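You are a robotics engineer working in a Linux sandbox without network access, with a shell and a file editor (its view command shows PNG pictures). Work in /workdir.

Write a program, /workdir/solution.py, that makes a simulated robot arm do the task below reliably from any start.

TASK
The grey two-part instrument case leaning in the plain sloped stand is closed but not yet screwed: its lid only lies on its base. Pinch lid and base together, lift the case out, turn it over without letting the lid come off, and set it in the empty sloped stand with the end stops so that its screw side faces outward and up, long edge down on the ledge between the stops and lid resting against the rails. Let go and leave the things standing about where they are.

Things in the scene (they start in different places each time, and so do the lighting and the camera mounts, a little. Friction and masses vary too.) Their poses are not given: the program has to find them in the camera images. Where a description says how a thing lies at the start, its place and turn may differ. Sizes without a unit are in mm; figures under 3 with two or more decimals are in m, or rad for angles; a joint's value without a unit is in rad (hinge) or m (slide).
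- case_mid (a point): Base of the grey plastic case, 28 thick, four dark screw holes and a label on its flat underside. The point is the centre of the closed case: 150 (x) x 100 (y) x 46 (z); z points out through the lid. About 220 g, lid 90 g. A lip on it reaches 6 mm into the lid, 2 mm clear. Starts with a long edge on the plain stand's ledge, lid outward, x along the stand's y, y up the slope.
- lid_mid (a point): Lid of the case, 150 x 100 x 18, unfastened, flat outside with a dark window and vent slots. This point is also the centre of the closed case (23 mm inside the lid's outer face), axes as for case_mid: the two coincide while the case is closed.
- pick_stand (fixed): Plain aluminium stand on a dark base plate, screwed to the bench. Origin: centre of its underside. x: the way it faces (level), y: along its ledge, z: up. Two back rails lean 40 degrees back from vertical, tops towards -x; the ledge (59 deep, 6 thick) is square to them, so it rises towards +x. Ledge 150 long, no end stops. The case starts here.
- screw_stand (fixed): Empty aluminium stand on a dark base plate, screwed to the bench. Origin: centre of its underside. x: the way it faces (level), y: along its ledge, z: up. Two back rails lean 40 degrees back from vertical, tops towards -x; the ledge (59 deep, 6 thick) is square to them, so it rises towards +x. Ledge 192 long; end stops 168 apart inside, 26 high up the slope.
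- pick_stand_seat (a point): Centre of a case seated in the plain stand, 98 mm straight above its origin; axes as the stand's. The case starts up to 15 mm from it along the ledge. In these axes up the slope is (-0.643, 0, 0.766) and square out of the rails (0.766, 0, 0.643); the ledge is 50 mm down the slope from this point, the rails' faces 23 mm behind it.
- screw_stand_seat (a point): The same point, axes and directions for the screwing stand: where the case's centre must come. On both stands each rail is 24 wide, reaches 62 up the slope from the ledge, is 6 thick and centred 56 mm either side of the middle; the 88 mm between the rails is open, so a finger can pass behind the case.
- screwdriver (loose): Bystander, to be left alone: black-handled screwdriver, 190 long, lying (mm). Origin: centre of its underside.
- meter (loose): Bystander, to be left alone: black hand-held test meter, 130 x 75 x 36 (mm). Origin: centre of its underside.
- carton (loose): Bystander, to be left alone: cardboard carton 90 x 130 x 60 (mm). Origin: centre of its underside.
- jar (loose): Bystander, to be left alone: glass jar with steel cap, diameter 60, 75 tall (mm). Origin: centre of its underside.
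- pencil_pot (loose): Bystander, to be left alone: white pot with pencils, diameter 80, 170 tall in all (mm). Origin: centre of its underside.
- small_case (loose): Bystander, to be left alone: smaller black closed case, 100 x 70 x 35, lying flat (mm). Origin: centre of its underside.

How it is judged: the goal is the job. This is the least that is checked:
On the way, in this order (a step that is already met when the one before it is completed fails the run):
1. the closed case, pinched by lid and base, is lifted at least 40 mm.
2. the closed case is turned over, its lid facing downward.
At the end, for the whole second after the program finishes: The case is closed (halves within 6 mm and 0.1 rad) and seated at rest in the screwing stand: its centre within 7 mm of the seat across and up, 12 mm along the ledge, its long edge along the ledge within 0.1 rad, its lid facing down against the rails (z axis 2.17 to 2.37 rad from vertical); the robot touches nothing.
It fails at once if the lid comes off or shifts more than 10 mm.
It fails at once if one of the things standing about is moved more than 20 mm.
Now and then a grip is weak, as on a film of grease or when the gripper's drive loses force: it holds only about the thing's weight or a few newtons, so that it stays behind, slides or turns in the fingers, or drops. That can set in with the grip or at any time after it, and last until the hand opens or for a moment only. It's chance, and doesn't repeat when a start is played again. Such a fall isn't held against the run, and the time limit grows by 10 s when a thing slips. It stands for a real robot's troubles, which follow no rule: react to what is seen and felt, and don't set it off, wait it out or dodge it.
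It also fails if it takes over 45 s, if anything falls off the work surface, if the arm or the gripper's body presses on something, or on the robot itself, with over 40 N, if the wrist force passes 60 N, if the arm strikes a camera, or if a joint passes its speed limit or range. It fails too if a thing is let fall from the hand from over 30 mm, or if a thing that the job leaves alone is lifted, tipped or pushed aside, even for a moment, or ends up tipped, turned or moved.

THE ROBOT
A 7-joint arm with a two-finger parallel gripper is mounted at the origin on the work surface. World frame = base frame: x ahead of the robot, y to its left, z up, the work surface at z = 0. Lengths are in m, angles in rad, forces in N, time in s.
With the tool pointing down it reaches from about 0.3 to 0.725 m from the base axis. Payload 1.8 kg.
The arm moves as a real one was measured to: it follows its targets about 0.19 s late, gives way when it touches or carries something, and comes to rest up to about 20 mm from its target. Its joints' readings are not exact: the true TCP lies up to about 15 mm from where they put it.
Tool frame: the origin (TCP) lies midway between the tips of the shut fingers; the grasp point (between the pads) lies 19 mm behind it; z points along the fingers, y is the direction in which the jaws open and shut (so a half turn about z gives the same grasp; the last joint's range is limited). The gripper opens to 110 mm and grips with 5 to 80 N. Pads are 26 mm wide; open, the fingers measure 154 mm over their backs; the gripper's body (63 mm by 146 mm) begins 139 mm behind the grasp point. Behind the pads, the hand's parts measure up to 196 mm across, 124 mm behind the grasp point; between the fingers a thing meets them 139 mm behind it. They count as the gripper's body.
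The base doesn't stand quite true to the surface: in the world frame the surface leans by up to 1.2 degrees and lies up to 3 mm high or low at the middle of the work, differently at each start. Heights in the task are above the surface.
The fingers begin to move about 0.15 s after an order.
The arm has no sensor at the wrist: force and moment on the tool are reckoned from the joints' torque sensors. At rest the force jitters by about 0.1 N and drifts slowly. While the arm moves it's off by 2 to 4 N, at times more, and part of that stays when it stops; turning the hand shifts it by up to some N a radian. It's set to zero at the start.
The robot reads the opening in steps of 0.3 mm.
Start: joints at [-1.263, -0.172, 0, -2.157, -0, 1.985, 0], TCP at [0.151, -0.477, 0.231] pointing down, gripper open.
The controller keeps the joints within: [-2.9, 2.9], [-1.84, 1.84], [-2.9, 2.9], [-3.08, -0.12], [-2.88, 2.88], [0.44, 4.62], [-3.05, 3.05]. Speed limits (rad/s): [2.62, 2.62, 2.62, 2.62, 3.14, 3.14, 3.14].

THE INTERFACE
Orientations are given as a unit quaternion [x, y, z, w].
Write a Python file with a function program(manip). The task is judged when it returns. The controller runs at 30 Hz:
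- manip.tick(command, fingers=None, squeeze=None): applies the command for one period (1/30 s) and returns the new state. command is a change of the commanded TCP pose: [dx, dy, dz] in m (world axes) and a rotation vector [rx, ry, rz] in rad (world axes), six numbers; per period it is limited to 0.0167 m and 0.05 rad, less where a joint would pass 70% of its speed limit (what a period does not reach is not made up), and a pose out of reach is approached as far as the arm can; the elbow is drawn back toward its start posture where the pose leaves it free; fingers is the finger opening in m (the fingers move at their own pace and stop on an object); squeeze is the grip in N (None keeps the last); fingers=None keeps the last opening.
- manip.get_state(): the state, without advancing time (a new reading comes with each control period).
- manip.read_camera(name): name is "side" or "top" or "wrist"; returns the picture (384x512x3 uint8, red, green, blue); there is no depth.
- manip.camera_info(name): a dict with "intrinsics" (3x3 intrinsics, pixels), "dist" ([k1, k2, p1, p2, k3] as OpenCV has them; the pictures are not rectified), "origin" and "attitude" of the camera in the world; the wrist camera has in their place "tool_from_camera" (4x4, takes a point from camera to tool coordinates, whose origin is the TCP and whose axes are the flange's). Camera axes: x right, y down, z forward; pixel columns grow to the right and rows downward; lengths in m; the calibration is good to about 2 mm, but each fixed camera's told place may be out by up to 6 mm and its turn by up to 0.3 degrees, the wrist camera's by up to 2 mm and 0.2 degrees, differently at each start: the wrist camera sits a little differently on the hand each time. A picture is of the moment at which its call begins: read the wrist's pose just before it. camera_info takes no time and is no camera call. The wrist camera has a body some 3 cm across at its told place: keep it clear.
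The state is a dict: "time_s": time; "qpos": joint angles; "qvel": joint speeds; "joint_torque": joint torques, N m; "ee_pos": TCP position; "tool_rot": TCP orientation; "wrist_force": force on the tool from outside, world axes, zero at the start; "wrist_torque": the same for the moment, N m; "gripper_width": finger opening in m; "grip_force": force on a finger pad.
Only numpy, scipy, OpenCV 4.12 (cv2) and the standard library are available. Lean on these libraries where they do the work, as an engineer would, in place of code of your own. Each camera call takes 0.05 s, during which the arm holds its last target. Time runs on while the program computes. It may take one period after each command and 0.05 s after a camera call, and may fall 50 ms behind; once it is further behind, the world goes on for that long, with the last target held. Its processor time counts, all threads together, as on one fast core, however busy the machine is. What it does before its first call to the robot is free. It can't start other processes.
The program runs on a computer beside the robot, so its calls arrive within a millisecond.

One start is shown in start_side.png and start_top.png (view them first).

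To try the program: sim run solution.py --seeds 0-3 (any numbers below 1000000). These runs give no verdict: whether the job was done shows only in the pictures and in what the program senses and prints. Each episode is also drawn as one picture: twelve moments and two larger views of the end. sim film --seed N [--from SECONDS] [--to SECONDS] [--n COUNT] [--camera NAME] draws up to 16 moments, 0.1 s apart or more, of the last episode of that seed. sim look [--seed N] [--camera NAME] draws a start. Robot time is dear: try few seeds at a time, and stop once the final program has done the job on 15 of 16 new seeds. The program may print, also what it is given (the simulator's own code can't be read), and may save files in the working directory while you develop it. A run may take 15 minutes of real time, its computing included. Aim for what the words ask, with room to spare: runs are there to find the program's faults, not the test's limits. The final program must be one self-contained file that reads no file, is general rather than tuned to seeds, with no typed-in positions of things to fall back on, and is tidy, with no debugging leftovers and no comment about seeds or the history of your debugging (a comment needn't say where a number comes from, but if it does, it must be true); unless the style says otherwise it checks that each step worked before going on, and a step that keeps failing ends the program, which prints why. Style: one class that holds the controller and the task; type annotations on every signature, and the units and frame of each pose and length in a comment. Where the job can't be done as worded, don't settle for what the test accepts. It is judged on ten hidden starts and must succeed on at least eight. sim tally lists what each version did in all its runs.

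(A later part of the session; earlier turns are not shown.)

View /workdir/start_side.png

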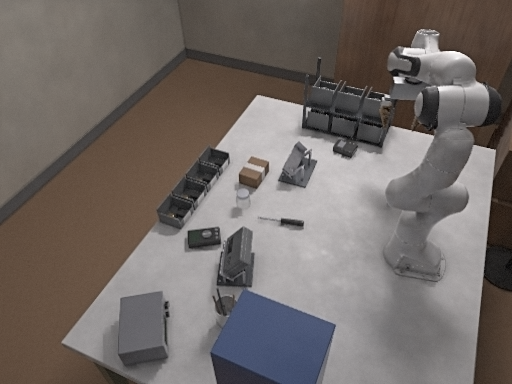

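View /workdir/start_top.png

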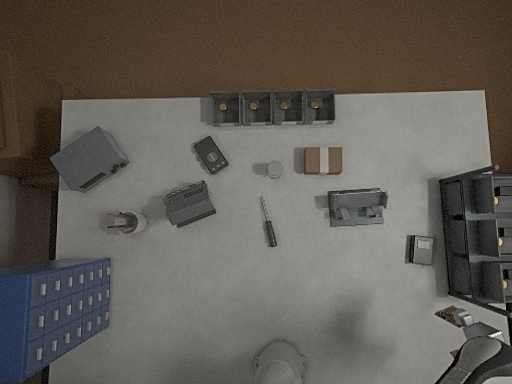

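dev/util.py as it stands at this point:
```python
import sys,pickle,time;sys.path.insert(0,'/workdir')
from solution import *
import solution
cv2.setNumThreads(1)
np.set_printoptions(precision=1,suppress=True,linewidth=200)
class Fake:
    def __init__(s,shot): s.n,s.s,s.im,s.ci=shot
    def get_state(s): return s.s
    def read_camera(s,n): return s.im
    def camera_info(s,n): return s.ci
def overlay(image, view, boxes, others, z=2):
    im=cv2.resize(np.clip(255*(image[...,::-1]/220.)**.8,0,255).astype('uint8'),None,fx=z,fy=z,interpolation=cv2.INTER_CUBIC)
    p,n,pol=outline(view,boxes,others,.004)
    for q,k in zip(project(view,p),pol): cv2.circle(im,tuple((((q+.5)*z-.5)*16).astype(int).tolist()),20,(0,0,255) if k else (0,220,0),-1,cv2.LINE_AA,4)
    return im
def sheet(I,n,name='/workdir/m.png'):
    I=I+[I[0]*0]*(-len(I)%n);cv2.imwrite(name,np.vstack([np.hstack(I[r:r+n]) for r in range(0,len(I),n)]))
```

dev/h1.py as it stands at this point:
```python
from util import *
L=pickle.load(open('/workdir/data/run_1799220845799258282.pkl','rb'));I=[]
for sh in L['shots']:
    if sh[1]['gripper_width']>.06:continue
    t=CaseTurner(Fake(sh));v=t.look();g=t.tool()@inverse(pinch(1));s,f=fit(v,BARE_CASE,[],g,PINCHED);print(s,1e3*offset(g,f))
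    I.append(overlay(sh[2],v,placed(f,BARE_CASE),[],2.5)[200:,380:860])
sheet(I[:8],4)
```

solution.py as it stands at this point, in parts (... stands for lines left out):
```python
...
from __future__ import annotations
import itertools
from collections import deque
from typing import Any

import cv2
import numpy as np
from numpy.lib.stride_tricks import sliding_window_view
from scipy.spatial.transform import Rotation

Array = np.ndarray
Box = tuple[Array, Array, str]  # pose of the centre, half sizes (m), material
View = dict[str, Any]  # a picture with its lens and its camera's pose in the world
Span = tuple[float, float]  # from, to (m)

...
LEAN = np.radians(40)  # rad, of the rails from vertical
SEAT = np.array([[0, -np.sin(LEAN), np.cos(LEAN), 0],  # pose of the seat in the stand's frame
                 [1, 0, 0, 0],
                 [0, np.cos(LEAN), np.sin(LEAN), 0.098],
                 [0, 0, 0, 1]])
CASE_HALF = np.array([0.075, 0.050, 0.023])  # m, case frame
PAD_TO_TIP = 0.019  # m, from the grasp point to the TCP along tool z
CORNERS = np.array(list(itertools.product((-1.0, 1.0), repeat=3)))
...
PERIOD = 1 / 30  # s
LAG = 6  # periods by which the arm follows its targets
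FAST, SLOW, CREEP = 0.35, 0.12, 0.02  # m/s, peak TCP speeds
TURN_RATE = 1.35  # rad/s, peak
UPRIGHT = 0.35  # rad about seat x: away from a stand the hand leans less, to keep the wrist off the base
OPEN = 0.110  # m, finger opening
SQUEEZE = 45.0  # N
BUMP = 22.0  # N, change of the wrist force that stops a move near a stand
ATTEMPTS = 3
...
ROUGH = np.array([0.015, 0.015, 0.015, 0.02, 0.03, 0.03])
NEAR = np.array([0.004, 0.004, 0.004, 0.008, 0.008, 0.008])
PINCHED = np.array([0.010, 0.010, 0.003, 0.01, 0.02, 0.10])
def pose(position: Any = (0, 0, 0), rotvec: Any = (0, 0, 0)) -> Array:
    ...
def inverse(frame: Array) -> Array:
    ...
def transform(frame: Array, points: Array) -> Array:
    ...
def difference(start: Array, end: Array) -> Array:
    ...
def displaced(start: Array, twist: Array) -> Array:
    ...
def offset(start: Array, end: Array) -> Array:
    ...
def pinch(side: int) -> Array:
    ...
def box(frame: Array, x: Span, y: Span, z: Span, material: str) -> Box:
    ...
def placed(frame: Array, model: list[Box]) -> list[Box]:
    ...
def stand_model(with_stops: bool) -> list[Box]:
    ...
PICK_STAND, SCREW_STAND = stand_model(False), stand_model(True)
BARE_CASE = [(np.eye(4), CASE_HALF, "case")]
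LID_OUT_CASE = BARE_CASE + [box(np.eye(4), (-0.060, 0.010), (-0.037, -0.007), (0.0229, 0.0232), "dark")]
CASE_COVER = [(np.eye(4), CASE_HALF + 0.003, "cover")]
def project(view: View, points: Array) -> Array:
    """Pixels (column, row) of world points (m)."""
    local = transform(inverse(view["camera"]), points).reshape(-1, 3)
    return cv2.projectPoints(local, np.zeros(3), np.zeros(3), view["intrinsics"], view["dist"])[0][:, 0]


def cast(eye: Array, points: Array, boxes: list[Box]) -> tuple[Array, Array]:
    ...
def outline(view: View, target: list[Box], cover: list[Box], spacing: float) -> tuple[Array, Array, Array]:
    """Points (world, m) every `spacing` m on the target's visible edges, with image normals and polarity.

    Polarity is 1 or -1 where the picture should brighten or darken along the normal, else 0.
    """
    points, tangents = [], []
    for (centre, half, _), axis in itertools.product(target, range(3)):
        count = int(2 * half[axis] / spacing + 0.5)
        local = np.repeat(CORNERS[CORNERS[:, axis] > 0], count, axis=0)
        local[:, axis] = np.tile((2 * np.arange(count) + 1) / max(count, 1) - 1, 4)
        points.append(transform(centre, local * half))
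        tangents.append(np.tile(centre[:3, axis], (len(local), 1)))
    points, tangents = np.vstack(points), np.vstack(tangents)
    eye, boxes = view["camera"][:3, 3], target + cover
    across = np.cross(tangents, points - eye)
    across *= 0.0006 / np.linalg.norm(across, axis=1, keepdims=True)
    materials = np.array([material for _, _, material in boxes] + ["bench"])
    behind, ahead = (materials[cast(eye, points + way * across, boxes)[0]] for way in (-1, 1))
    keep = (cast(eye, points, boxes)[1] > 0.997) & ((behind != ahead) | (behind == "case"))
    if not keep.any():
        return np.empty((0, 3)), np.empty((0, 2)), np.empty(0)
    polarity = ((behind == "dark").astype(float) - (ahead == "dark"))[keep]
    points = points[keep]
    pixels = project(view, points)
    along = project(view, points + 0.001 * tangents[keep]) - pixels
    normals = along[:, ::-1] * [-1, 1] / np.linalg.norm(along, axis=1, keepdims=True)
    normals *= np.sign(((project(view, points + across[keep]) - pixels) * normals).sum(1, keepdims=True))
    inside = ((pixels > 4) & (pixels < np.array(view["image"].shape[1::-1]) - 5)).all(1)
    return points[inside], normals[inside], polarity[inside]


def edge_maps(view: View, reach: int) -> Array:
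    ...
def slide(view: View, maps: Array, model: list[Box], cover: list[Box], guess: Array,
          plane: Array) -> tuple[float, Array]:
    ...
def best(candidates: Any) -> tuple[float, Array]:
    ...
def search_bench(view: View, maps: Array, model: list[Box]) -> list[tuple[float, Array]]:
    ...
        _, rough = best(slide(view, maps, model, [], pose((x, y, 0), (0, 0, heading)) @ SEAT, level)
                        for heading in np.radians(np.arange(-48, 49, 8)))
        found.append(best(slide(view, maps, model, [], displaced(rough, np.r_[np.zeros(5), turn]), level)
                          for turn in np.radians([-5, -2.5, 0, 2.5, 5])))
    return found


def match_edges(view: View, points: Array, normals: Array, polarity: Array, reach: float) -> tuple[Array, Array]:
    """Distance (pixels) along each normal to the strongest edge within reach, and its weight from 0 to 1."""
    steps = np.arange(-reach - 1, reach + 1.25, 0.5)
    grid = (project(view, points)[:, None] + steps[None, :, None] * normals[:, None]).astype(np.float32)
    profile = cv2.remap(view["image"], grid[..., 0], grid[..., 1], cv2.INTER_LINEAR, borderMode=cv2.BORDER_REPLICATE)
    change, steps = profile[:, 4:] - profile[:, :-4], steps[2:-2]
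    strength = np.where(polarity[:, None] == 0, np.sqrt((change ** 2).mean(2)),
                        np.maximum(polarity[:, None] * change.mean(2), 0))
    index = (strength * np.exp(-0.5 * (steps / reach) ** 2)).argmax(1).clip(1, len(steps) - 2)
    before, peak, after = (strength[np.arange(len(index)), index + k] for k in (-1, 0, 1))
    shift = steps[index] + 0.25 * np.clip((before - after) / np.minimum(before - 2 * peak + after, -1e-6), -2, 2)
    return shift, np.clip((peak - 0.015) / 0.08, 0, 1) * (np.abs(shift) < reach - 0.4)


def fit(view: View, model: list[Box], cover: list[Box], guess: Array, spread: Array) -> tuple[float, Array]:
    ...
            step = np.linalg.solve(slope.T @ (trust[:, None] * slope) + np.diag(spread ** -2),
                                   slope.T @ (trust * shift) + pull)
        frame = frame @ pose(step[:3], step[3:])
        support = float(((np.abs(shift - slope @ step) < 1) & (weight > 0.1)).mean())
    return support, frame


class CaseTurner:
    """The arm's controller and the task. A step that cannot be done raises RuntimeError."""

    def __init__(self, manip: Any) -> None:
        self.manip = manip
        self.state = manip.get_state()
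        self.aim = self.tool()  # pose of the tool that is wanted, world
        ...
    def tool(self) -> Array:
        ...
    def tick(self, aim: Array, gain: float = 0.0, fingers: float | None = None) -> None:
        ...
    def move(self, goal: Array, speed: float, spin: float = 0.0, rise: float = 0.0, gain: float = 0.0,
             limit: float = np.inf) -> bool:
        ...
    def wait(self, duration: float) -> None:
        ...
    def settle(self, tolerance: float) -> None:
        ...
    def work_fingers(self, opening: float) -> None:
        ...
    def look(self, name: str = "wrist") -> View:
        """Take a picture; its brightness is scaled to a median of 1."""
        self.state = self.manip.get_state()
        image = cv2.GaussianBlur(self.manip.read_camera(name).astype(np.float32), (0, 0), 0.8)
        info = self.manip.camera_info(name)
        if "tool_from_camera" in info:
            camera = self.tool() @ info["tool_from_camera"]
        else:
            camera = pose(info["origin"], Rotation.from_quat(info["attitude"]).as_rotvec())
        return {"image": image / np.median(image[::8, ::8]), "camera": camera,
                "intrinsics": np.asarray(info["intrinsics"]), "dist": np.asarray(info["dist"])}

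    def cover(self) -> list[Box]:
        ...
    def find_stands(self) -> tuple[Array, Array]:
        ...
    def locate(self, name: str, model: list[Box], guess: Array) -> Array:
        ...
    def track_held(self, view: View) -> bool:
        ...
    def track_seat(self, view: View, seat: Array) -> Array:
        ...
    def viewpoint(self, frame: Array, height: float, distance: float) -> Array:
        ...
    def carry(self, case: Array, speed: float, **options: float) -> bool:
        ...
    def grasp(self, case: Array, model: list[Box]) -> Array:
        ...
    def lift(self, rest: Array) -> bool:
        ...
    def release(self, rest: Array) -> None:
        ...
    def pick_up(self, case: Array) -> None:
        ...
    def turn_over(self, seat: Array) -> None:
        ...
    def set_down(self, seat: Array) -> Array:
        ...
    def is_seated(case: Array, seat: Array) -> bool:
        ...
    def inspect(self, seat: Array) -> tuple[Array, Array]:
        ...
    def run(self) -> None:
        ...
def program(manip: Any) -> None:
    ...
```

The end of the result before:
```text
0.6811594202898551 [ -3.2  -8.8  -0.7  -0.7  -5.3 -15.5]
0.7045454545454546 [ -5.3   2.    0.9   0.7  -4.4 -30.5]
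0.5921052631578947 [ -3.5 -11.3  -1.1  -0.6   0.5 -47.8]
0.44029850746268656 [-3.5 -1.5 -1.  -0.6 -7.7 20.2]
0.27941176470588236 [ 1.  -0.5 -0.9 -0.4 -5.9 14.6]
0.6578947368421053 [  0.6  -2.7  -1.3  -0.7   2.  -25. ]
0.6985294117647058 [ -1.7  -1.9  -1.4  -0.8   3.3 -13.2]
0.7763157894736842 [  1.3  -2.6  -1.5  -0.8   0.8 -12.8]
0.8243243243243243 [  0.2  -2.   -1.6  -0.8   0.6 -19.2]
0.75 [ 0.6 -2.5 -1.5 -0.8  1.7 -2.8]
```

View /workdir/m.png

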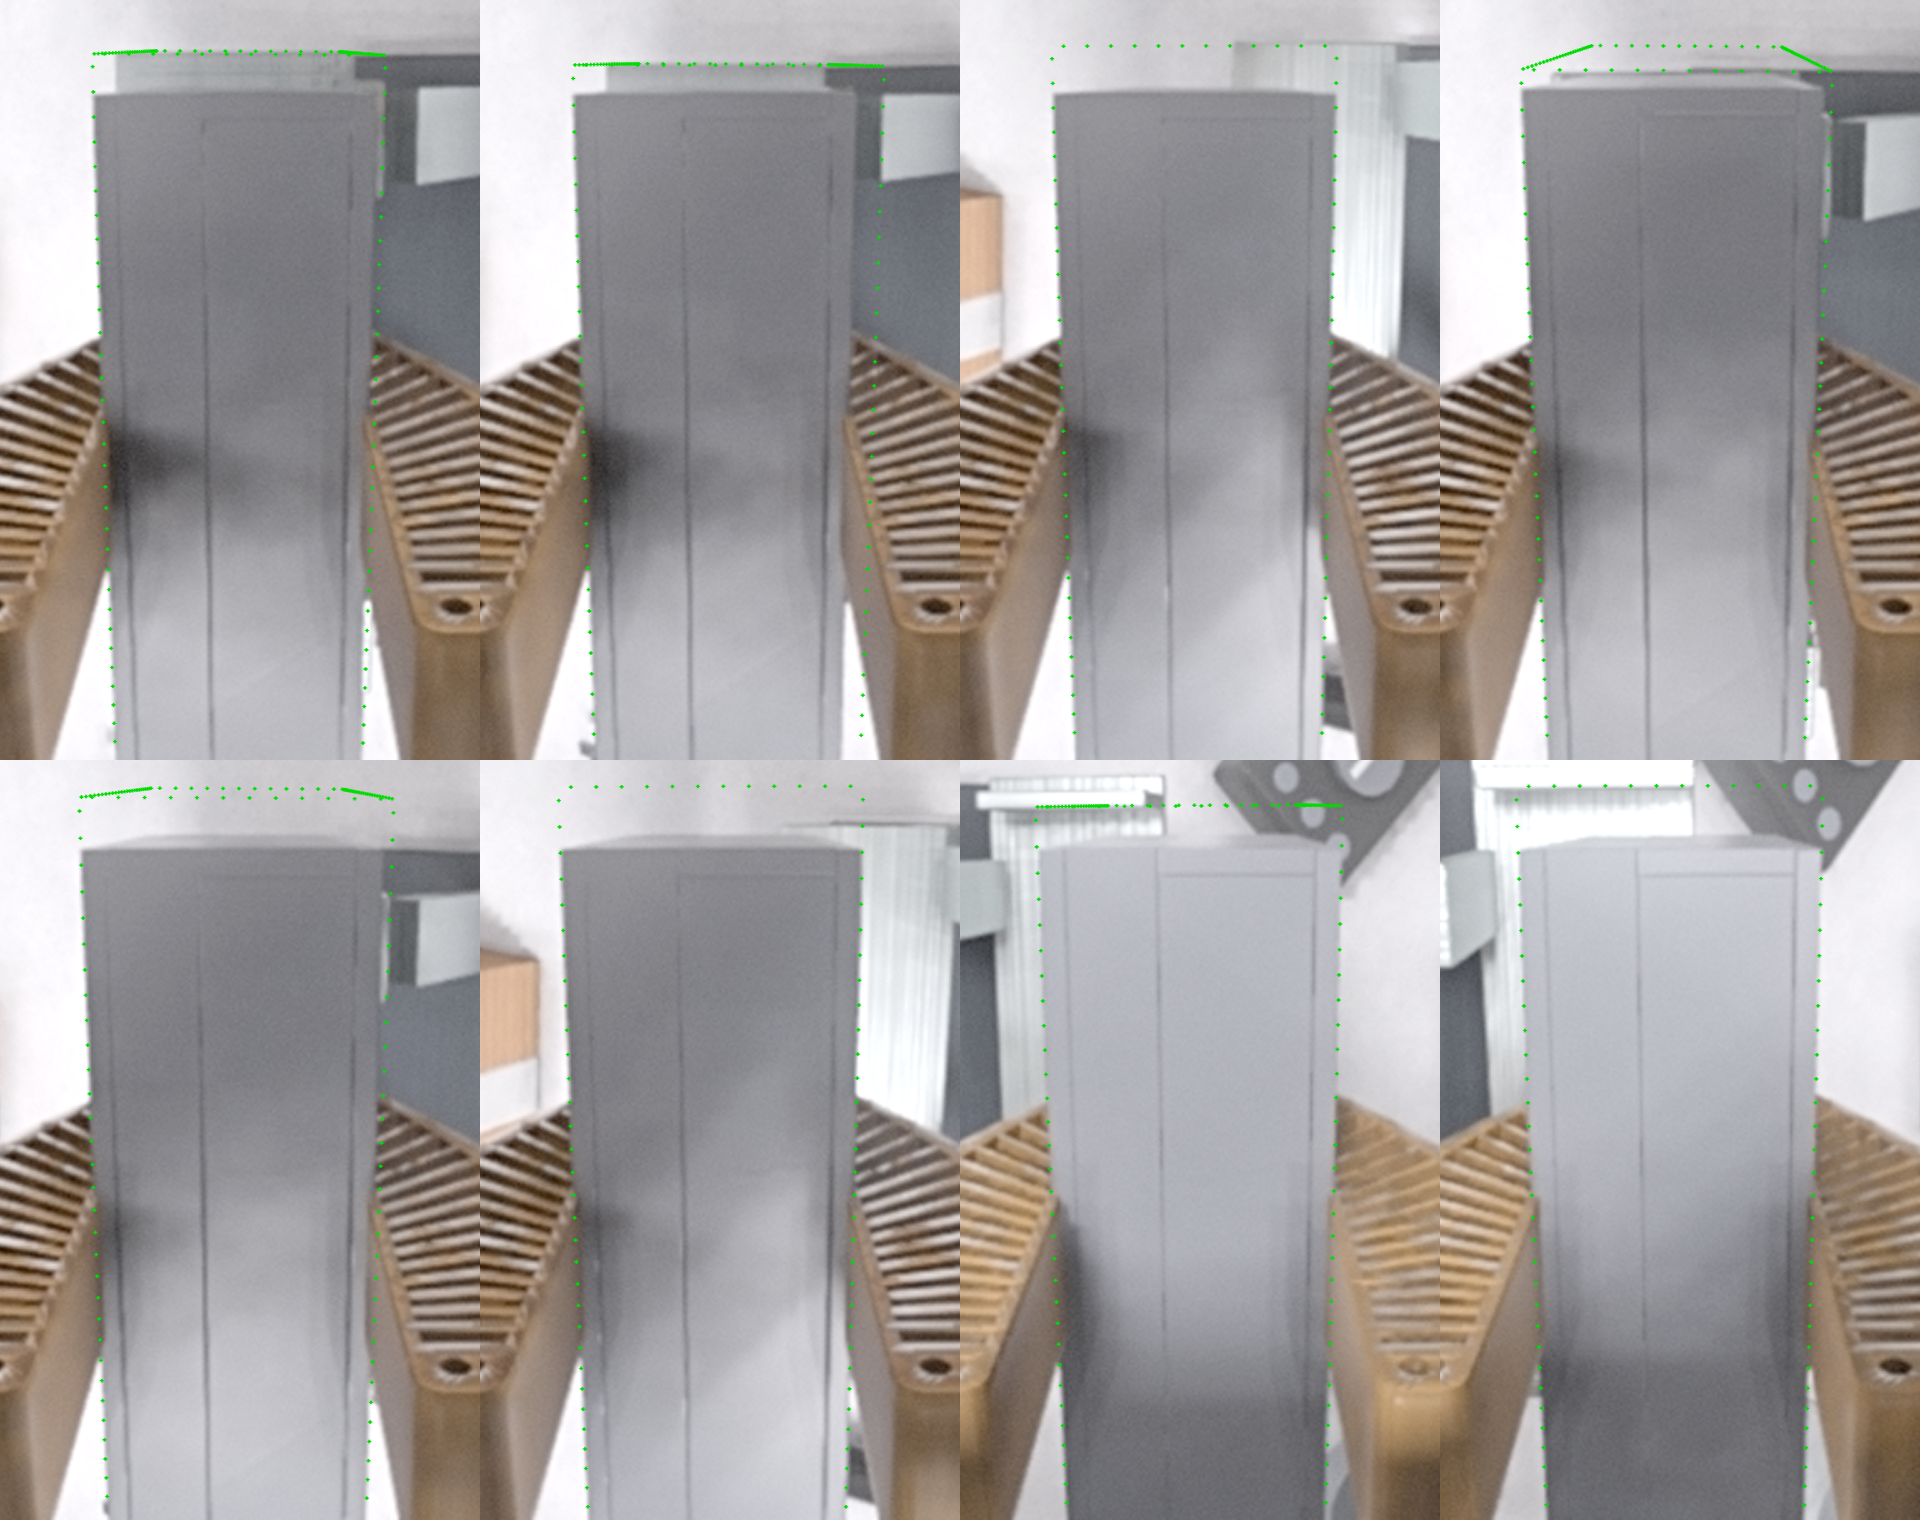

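```bash
cd /workdir; python3 - <<'E'
s=open('solution.py').read()
a=s.index('def match_edges');b=s.index('class CaseTurner')
s=s[:a]+'''def contrast(image: Array, pixels: Array, normals: Array, reach: float) -> tuple[Array, Array]:
    """Distances (pixels) within reach along the normals, and the change of colour across each of them."""
    steps = np.arange(-reach - 1, reach + 1.25, 0.5)
    grid = (pixels[:, None] + steps[None, :, None] * normals[:, None]).astype(np.float32)
    profile = cv2.remap(image, grid[..., 0], grid[..., 1], cv2.INTER_LINEAR, borderMode=cv2.BORDER_REPLICATE)
    return steps[2:-2], profile[:, 4:] - profile[:, :-4]


def match_edges(image: Array, pixels: Array, normals: Array, polarity: Array, reach: float) -> tuple[Array, Array]:
    """Distance (pixels) along each normal to the strongest edge within reach, and its weight from 0 to 1."""
    steps, change = contrast(image, pixels, normals, reach)
    strength = np.where(polarity[:, None] == 0, np.sqrt((change ** 2).mean(2)),
                        np.maximum(polarity[:, None] * change.mean(2), 0))
    index = (strength * np.exp(-0.5 * (steps / reach) ** 2)).argmax(1).clip(1, len(steps) - 2)
    before, peak, after = (strength[np.arange(len(index)), index + k] for k in (-1, 0, 1))
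    shift = steps[index] + 0.25 * np.clip((before - after) / np.minimum(before - 2 * peak + after, -1e-6), -2, 2)
    return shift, np.clip((peak - 0.015) / 0.08, 0, 1) * (np.abs(shift) < reach - 0.4)


def innermost_line(image: Array, pixels: Array, normals: Array, reach: float, skew: int) -> Array:
    """Distances (pixels) along outward normals from a row of pixels to the first clear straight edge.

    The edge's ends may lie up to `skew` half pixels further in or out than its middle.
    """
    steps, change = contrast(image, pixels, normals, reach)
    strength = np.sqrt((change ** 2).mean(2))
    strength = np.pad(strength / (strength + 0.06), ((0, 0), (skew, skew)))
    slants = np.rint(np.outer(np.arange(-skew, skew + 1), np.linspace(-1, 1, len(pixels)))).astype(int)
    scores = sliding_window_view(strength, len(steps), axis=1)[np.arange(len(pixels)), slants + skew].mean(1)
    clarity = scores.max(0)
    first = int(np.argmax(clarity > 0.7 * clarity.max()))
    middle = first + int(clarity[first:first + 8].argmax())
    return steps[middle] + 0.5 * slants[scores[:, middle].argmax()]


def align(view: View, frame: Array, points: Array, normals: Array, shift: Array, weight: Array, reach: float,
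          guess: Array, spread: Array) -> tuple[float, Array]:
    """One robust least-squares step of a pose (world) that moves its points by `shift` pixels along their normals.

    Returns the share of the points that then lie on an edge, and the new pose.
    """
    local, pixels = transform(inverse(frame), points), project(view, points)
    slope = np.stack([((project(view, transform(frame @ pose(d[:3], d[3:]), local)) - pixels) * normals).sum(1)
                      for d in 1e-5 * np.eye(6)], axis=1) / 1e-5
    pull, step = offset(frame, guess) / spread ** 2, np.zeros(6)
    for scale in reach / np.array([1, 2, 4, 5]):
        trust = 0.3 * weight / (1 + ((shift - slope @ step) / scale) ** 2) ** 2
        step = np.linalg.solve(slope.T @ (trust[:, None] * slope) + np.diag(spread ** -2),
                               slope.T @ (trust * shift) + pull)
    return float(((np.abs(shift - slope @ step) < 1) & (weight > 0.1)).mean()), frame @ pose(step[:3], step[3:])


def fit(view: View, model: list[Box], cover: list[Box], guess: Array, spread: Array) -> tuple[float, Array]:
    """Fit a model to the picture's edges: the share of its outline that is confirmed, and its pose (world)."""
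    support, frame = 0.0, guess
    for reach in (8, 6, 4, 3, 2.5):  # pixels
        points, normals, polarity = outline(view, placed(frame, model), cover, 0.004)
        if len(points) < 20:
            return 0.0, guess
        shift, weight = match_edges(view["image"], project(view, points), normals, polarity, reach)
        support, frame = align(view, frame, points, normals, shift, weight, reach, guess, spread)
    return support, frame


def fit_between_fingers(view: View, guess: Array, side: int, spread: Array) -> tuple[float, Array]:
    """Like fit, for the case between the fingers, where only its upper face shows, with its end at side * x.

    The stand's edges run close alongside, so the face's borders are sought from the inside outward.
    """
    image = np.log(cv2.GaussianBlur(cv2.medianBlur(view["raw"], 5).astype(np.float32), (0, 0), 0.8) + 30)
    length, height, depth = CASE_HALF
    borders = [(np.linspace((-0.9 * length, height, way * depth), (0.9 * length, height, way * depth), 60),
                np.array([0, 0, way]), 25, 24) for way in (-1, 1)]  # points and outward direction in the case frame
    borders.append((np.linspace((side * length, height, -0.85 * depth), (side * length, height, 0.85 * depth), 24),
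                    np.array([side, 0, 0]), 70, 3))
    support, frame = 0.0, guess
    for zoom in (1.0, 0.5, 0.0):  # share of each border's reach in pixels; at 0 the edges are only refined
        matches = []
        for local, outward, reach, skew in borders:
            points = transform(frame, local)
            pixels = project(view, points)
            inside = in_picture(view, pixels)
            if inside.sum() < 10:
                return 0.0, guess
            points, pixels = points[inside], pixels[inside]
            normal = (pixels[-1] - pixels[0])[::-1] * [-1, 1]
            normal *= np.sign(normal @ (project(view, transform(frame, local[inside] + 0.001 * outward)) - pixels)[0])
            normals = np.tile(normal / np.linalg.norm(normal), (len(points), 1))
            if zoom:
                found = innermost_line(image, pixels, normals, zoom * reach, skew), np.ones(len(points))
            else:
                found = match_edges(image, pixels, normals, np.zeros(len(points)), 2.5)
            matches.append((points, normals, *found))
        support, frame = align(view, frame, *map(np.concatenate, zip(*matches)), 200 * zoom + 4, guess, spread)
    return support, frame


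'''+s[b:]
s=s.replace('''    inside = ((pixels > 4) & (pixels < np.array(view["image"].shape[1::-1]) - 5)).all(1)
''','''    inside = in_picture(view, pixels)
''')
s=s.replace('''def cast(''','''def in_picture(view: View, pixels: Array) -> Array:
    """Which pixels lie clear of the picture's border."""
    return ((pixels > 4) & (pixels < np.array(view["image"].shape[1::-1]) - 5)).all(1)


def cast(''',1)
s=s.replace('''        image = cv2.GaussianBlur(self.manip.read_camera(name).astype(np.float32), (0, 0), 0.8)
''','''        raw = np.ascontiguousarray(self.manip.read_camera(name))
        image = cv2.GaussianBlur(raw.astype(np.float32), (0, 0), 0.8)
''').replace('return {"image": image /','return {"raw": raw, "image": image /')
open('solution.py','w').write(s)
E
cat > dev/h1.py <<'E'
from util import *
I=[];rng=np.random.default_rng(0)
for fn in sys.argv[1:]:
  L=pickle.load(open(fn,'rb'))
  for sh in L['shots']:
    if sh[1]['gripper_width']>.06:continue
    t=CaseTurner(Fake(sh));v=t.look();g=t.tool()@inverse(pinch(1));t0=time.process_time();s,f=fit_between_fingers(v,g,1,PINCHED);t0=time.process_time()-t0
    bad=0
    for k in range(10):
        d=rng.uniform(-1,1,6)*[.012,.015,.001,0,0,.2];s2,f2=fit_between_fingers(v,f@pose(d[:3],d[3:]),1,PINCHED);bad+=np.abs(offset(f,f2)[:3]).max()>.002
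    print(round(sh[1]['time_s'],1),round(s,2),1e3*offset(g,f),round(t0,3),bad)
    I.append(overlay(sh[2],v,placed(f,BARE_CASE),[],1.6)[100:,240:560])
sheet(I[:18],6)
E
cd dev; python3 h1.py ../data/run_*
```

View /workdir/m.png

```text
13.5 0.75 [ 5.5  0.4  0.4  0.2  5.8 47.7] 0.013 0
14.3 0.83 [ 4.1  0.9  0.3  0.2  1.9 20.7] 0.015 0
15.8 0.77 [ 3.6  1.1  0.4  0.2  1.  12. ] 0.011 0
20.5 0.57 [ 11.2  -5.8   1.8   0.6  20.7 146.1] 0.011 7
23.2 0.68 [3.1 0.4 0.8 0.4 3.7 2.1] 0.011 0
24.9 0.73 [9.7 1.1 0.9 0.5 2.6 9.9] 0.012 1
26.2 0.64 [ 3.9  1.3  0.8  0.4  1.7 -0.6] 0.011 0
13.6 0.44 [-10.9 -13.   -1.4  -0.8  -0.5 -42.9] 0.011 5
14.7 0.71 [-11.3 -11.6  -1.2  -0.7   1.9 -55.3] 0.011 4
16.2 0.69 [ -5.  -17.4  -2.1  -0.6 -17.5  62.1] 0.01 0
26.1 0.63 [-11.2  -5.4  -1.6  -1.1   6.9 -65.4] 0.013 6
27.2 0.46 [-0.3 -6.2 -1.8 -1.  -8.  27.4] 0.011 8
28.7 0.67 [ -3.2  -8.4  -2.2  -0.5 -16.2  76.7] 0.012 0
33.4 0.81 [-6.7 -2.7 -1.5 -0.8  1.6  6. ] 0.011 0
36.5 0.78 [-5.6 -2.7 -1.5 -0.7  1.3 -3.5] 0.01 0
38.0 0.83 [ -6.2  -1.8  -1.6  -0.8  -0.1 -16.2] 0.011 0
39.8 0.79 [-4.6 -2.4 -1.5 -0.8  2.1 10.2] 0.01 0
```

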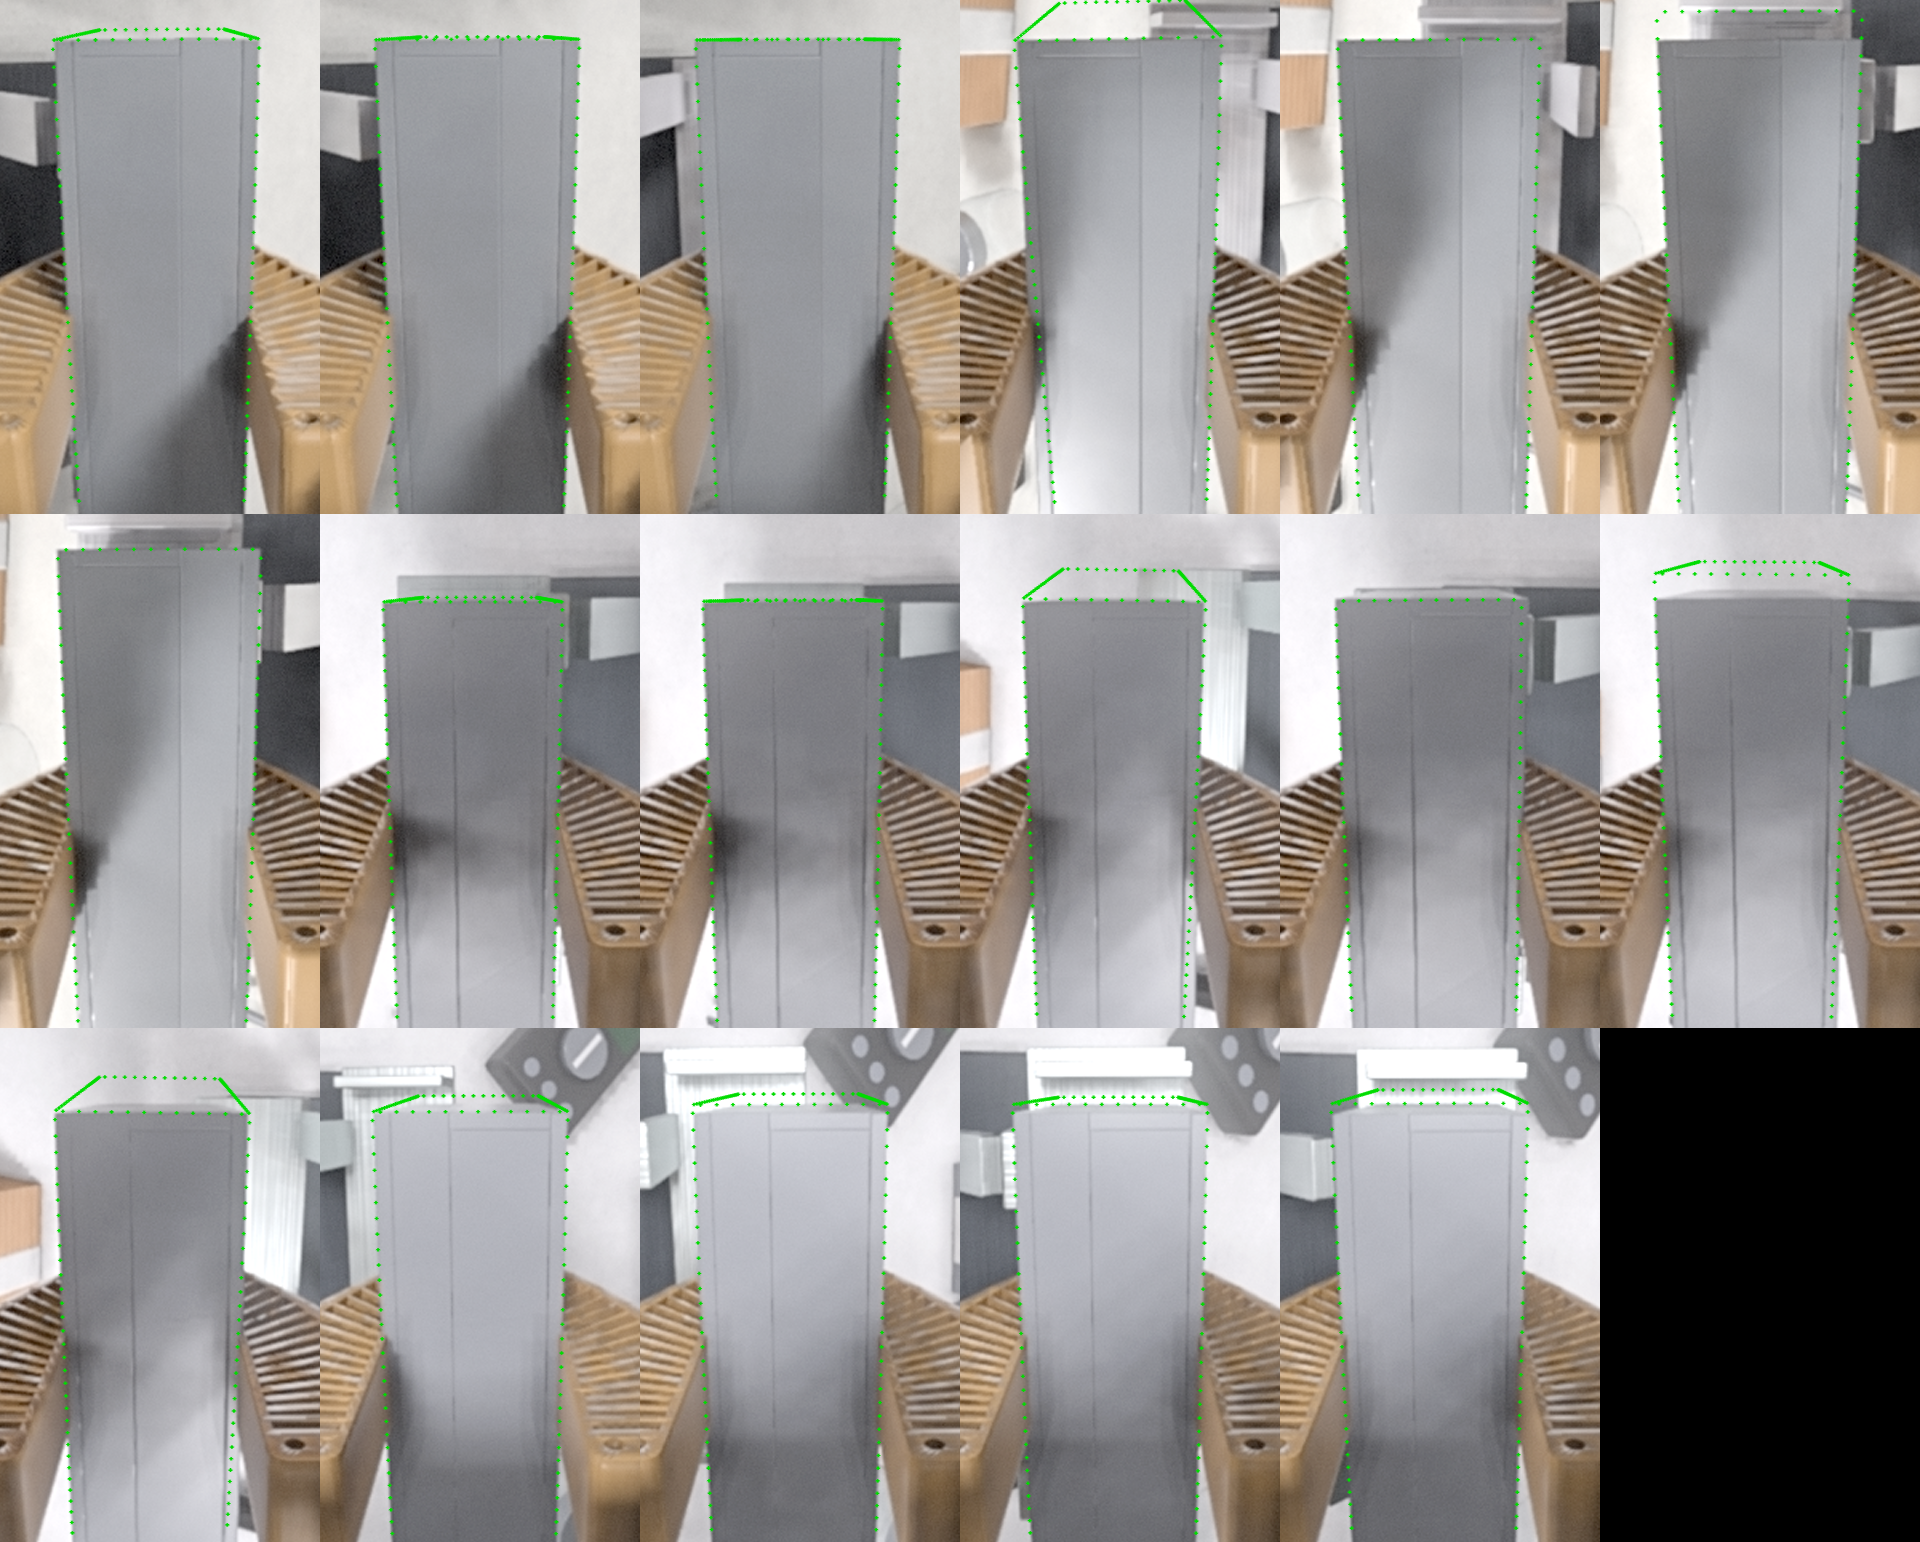

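```bash
cd /workdir; python3 - <<'E'
s=open('solution.py').read()
a=s.index('def contrast');b=s.index('class CaseTurner')
s=s[:a]+'''def sample(image: Array, pixels: Array) -> Array:
    """A picture's values at a 2-D array of pixels, interpolated; zero outside it."""
    return cv2.remap(image, pixels.astype(np.float32), None, cv2.INTER_LINEAR)


def match_edges(image: Array, pixels: Array, normals: Array, polarity: Array, reach: float) -> tuple[Array, Array]:
    """Distance (pixels) along each normal to the strongest edge within reach, and its weight from 0 to 1."""
    steps = np.arange(-reach - 1, reach + 1.25, 0.5)
    profile = sample(image, pixels[:, None] + steps[None, :, None] * normals[:, None])
    change, steps = profile[:, 4:] - profile[:, :-4], steps[2:-2]
    strength = np.where(polarity[:, None] == 0, np.sqrt((change ** 2).mean(2)),
                        np.maximum(polarity[:, None] * change.mean(2), 0))
    index = (strength * np.exp(-0.5 * (steps / reach) ** 2)).argmax(1).clip(1, len(steps) - 2)
    before, peak, after = (strength[np.arange(len(index)), index + k] for k in (-1, 0, 1))
    shift = steps[index] + 0.25 * np.clip((before - after) / np.minimum(before - 2 * peak + after, -1e-6), -2, 2)
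    return shift, np.clip((peak - 0.015) / 0.08, 0, 1) * (np.abs(shift) < reach - 0.4)


def fit(view: View, model: list[Box], cover: list[Box], guess: Array, spread: Array) -> tuple[float, Array]:
    """Fit a model to the picture's edges: the share of its outline that is confirmed, and its pose (world)."""
    support, frame = 0.0, guess
    for reach in (8, 6, 4, 3, 2.5):  # pixels
        points, normals, polarity = outline(view, placed(frame, model), cover, 0.004)
        if len(points) < 20:
            return 0.0, guess
        local, pixels = transform(inverse(frame), points), project(view, points)
        shift, weight = match_edges(view["image"], pixels, normals, polarity, reach)
        slope = np.stack([((project(view, transform(frame @ pose(d[:3], d[3:]), local)) - pixels) * normals).sum(1)
                          for d in 1e-5 * np.eye(6)], axis=1) / 1e-5
        pull, step = offset(frame, guess) / spread ** 2, np.zeros(6)
        for scale in reach / np.array([1, 2, 4, 5]):
            trust = 0.3 * weight / (1 + ((shift - slope @ step) / scale) ** 2) ** 2
            step = np.linalg.solve(slope.T @ (trust[:, None] * slope) + np.diag(spread ** -2),
                                   slope.T @ (trust * shift) + pull)
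        frame = frame @ pose(step[:3], step[3:])
        support = float(((np.abs(shift - slope @ step) < 1) & (weight > 0.1)).mean())
    return support, frame


def step_map(view: View, across: tuple[int, int]) -> Array:
    """Strength, 0 to 1, of colour steps across the columns (1, 0) or the rows (0, 1); thin seams are left out."""
    image = cv2.GaussianBlur(cv2.medianBlur(view["raw"], 5).astype(np.float32), (0, 0), 0.8)
    change = np.linalg.norm(cv2.Sobel(np.log(image + 30), cv2.CV_32F, *across, scale=1 / 8), axis=2)
    return change / (change + 0.06)


def fit_long_edges(view: View, guess: Array, side: int, twists: Array) -> tuple[Array, Array]:
    """Scores of twists (case frame) of a pinched case's pose (world), by the long edges of its upper face.

    The camera is at the end side * x. Returns the scores and the best pose (world).
    """
    along = side * np.linspace(-0.030, 0.070, 40)  # m, the part of the edges that is in view
    edges = np.array([(x, CASE_HALF[1], way * CASE_HALF[2]) for way in (-1, 1) for x in along])
    points = edges @ Rotation.from_rotvec(twists[:, 3:]).as_matrix().transpose(0, 2, 1) + twists[:, None, :3]
    scores = sample(step_map(view, (1, 0)), project(view, transform(guess, points))).mean(1)
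    twist = twists[scores.argmax()]
    return scores, guess @ pose(twist[:3], twist[3:])


def fit_near_end(view: View, guess: Array, side: int, reach: float) -> Array | None:
    """A pinched case's pose (world), shifted up to `reach` m along its x so that its end at side * x fits.

    The stand's edges run close behind that end, so the first edge from the inside is taken.
    """
    shifts = np.arange(-reach, reach, 0.0002)
    end = np.linspace((side, 1, -0.85), (side, 1, 0.85), 25) * CASE_HALF
    points = end + side * shifts[:, None, None] * np.eye(3)[0]
    clarity = np.median(sample(step_map(view, (0, 1)), project(view, transform(guess, points))), axis=1)
    view["dbg"] = shifts, clarity
    peaks, _ = find_peaks(clarity, height=0.18, prominence=0.1)
    return guess @ pose((side * shifts[peaks[0]], 0, 0)) if len(peaks) else None


def twist_grid(*axes: Any) -> Array:
    """All twists that combine the values given for each of the six components."""
    return np.stack(np.meshgrid(*axes, indexing="ij"), axis=-1).reshape(-1, 6)


'''+s[b:]
s=s.replace('from scipy.spatial','from scipy.signal import find_peaks\nfrom scipy.spatial')
a=s.index('    local = transform(inverse(view["camera"])');b=s.index('def in_picture')
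s=s[:a]+'''    scaled = transform(inverse(view["camera"]), points) @ view["intrinsics"].T
    return scaled[..., :2] / scaled[..., 2:]


'''+s[b:]
s=s.replace('''        raw = np.ascontiguousarray(self.manip.read_camera(name))
        image = cv2.GaussianBlur(raw.astype(np.float32), (0, 0), 0.8)
        info = self.manip.camera_info(name)
''','''        picture, info = self.manip.read_camera(name), self.manip.camera_info(name)
        intrinsics = np.asarray(info["intrinsics"])
        raw = cv2.undistort(np.ascontiguousarray(picture), intrinsics, np.asarray(info["dist"]))
        image = cv2.GaussianBlur(raw.astype(np.float32), (0, 0), 0.7)
''').replace('''"camera": camera,
                "intrinsics": np.asarray(info["intrinsics"]), "dist": np.asarray(info["dist"])}''','''"camera": camera, "intrinsics": intrinsics}''')
open('solution.py','w').write(s)
E
cat > dev/h1.py <<'E'
from util import *
I=[];rng=np.random.default_rng(0)
for fn in sys.argv[1:]:
  L=pickle.load(open(fn,'rb'));held=None
  for sh in L['shots']:
    if sh[1]['gripper_width']>.06:held=None;continue
    t=CaseTurner(Fake(sh));v=t.look();g=t.tool()@inverse(pinch(1));t0=time.process_time()
    if held is None:
        sc,f=fit_long_edges(v,g,1,twist_grid(0,np.arange(-.006,.0061,.001),np.arange(-.004,.0041,.0002),0,np.arange(-.012,.0121,.003),0));held=inverse(t.tool())@f
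        print('ref',sc.max().round(2),1e3*offset(g,f))
    g=t.tool()@held
    s0=fit_long_edges(v,g,1,np.zeros((1,6)))[0][0]
    sc,f=fit_long_edges(v,g,1,twist_grid(0,np.arange(-.06,.0101,.001),0,0,0,np.arange(-.6,.61,.02)))
    f2=fit_near_end(v,g,1,.04);t0=time.process_time()-t0
    x,c=v['dbg'];p,_=find_peaks(c,height=.08,prominence=.03)
    print(round(sh[1]['time_s'],1),'%.2f %.2f %.2f'%(s0,sc.max(),np.median(sc)),1e3*offset(g,f),round(t0,3),[(round(float(x[k])*1e3,1),round(float(c[k]),2)) for k in p[:5]])
    I.append(overlay(v['raw'],v,placed(f2,BARE_CASE),[],1.6)[100:,240:560])
sheet(I[:18],6)
E
cd dev; python3 h1.py ../data/run_*
```

```text
ref 0.66 [ 0.   2.   0.2 -0.   0.  -0. ]
13.5 0.66 0.67 0.21 [ 0. -2.  0. -0.  0. 40.] 0.095 [(3.2, 0.68), (22.0, 0.16), (30.8, 0.09)]
14.3 0.67 0.67 0.21 [ 0. -1. -0. -0. -0. 20.] 0.048 [(3.0, 0.68), (18.2, 0.14), (23.0, 0.17), (29.2, 0.09)]
15.8 0.54 0.55 0.21 [ 0. -1.  0. -0. -0. 20.] 0.044 [(3.0, 0.65), (18.2, 0.17)]
20.5 0.51 0.52 0.24 [ -0.   1.   0.   0.   0. -40.] 0.043 [(-8.6, 0.1), (-1.0, 0.12), (0.4, 0.13), (3.2, 0.81)]
23.2 0.53 0.55 0.20 [-0. -2.  0. -0.  0. 20.] 0.043 [(-0.8, 0.14), (3.2, 0.6), (6.4, 0.7), (7.8, 0.43), (10.4, 0.34)]
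24.9 0.58 0.59 0.21 [ 0. -2.  0. -0. -0. 20.] 0.048 [(-37.2, 0.08), (-10.6, 0.09), (-1.0, 0.13), (2.6, 0.37), (6.0, 0.13)]
26.2 0.57 0.58 0.21 [  -0.    2.    0.    0.   -0. -100.] 0.044 [(-10.6, 0.08), (0.2, 0.16), (3.8, 0.49), (8.4, 0.67), (12.4, 0.56)]
ref 0.51 [ 0.   6.   1.8 -0.  -9.   0. ]
13.6 0.51 0.52 0.26 [ 0.  0.  0. -0.  0. 40.] 0.079 [(-7.2, 0.58), (-3.8, 0.14), (-1.8, 0.64), (4.0, 0.13)]
14.7 0.46 0.47 0.27 [ 0. -2.  0. -0.  0. 60.] 0.045 [(-7.2, 0.64), (-5.2, 0.27), (-3.4, 0.67), (2.8, 0.1)]
16.2 0.44 0.45 0.27 [ -0.   7.   0.   0.  -0. 340.] 0.048 [(-7.2, 0.73), (-0.8, 0.09)]
ref 0.54 [ 0.  -5.  -1.6  0.  -9.  -0. ]
26.1 0.54 0.56 0.21 [ 0. -1.  0.  0.  0. 60.] 0.087 [(-18.6, 0.1), (-11.2, 0.14), (-7.4, 0.67), (-4.4, 0.56)]
27.2 0.54 0.55 0.20 [ 0. -2.  0.  0.  0. 60.] 0.056 [(-11.4, 0.12), (-7.2, 0.68), (-5.4, 0.52)]
28.7 0.60 0.60 0.21 [ 0. -2.  0. -0. -0. 60.] 0.056 [(-11.2, 0.14), (-7.2, 0.66), (-5.4, 0.52)]
33.4 0.46 0.51 0.19 [-0.  2. -0.  0. -0. 40.] 0.053 [(-10.6, 0.17), (-7.4, 0.4), (-5.4, 0.36), (-3.4, 0.54), (-2.2, 0.27)]
36.5 0.48 0.52 0.17 [-0.  2.  0.  0. -0. 20.] 0.049 [(-10.6, 0.22), (-5.8, 0.65), (-1.0, 0.55), (2.0, 0.75), (4.4, 0.18)]
38.0 0.48 0.55 0.18 [ 0.  3.  0. -0. -0.  0.] 0.04 [(-10.6, 0.24), (-7.6, 0.23), (-5.4, 0.68), (-1.6, 0.58), (1.0, 0.81)]
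39.8 0.50 0.54 0.18 [0. 2. 0. 0. 0. 0.] 0.05 [(-11.0, 0.21), (-8.0, 0.24), (-5.2, 0.7), (-3.4, 0.62), (0.8, 0.8)]
```

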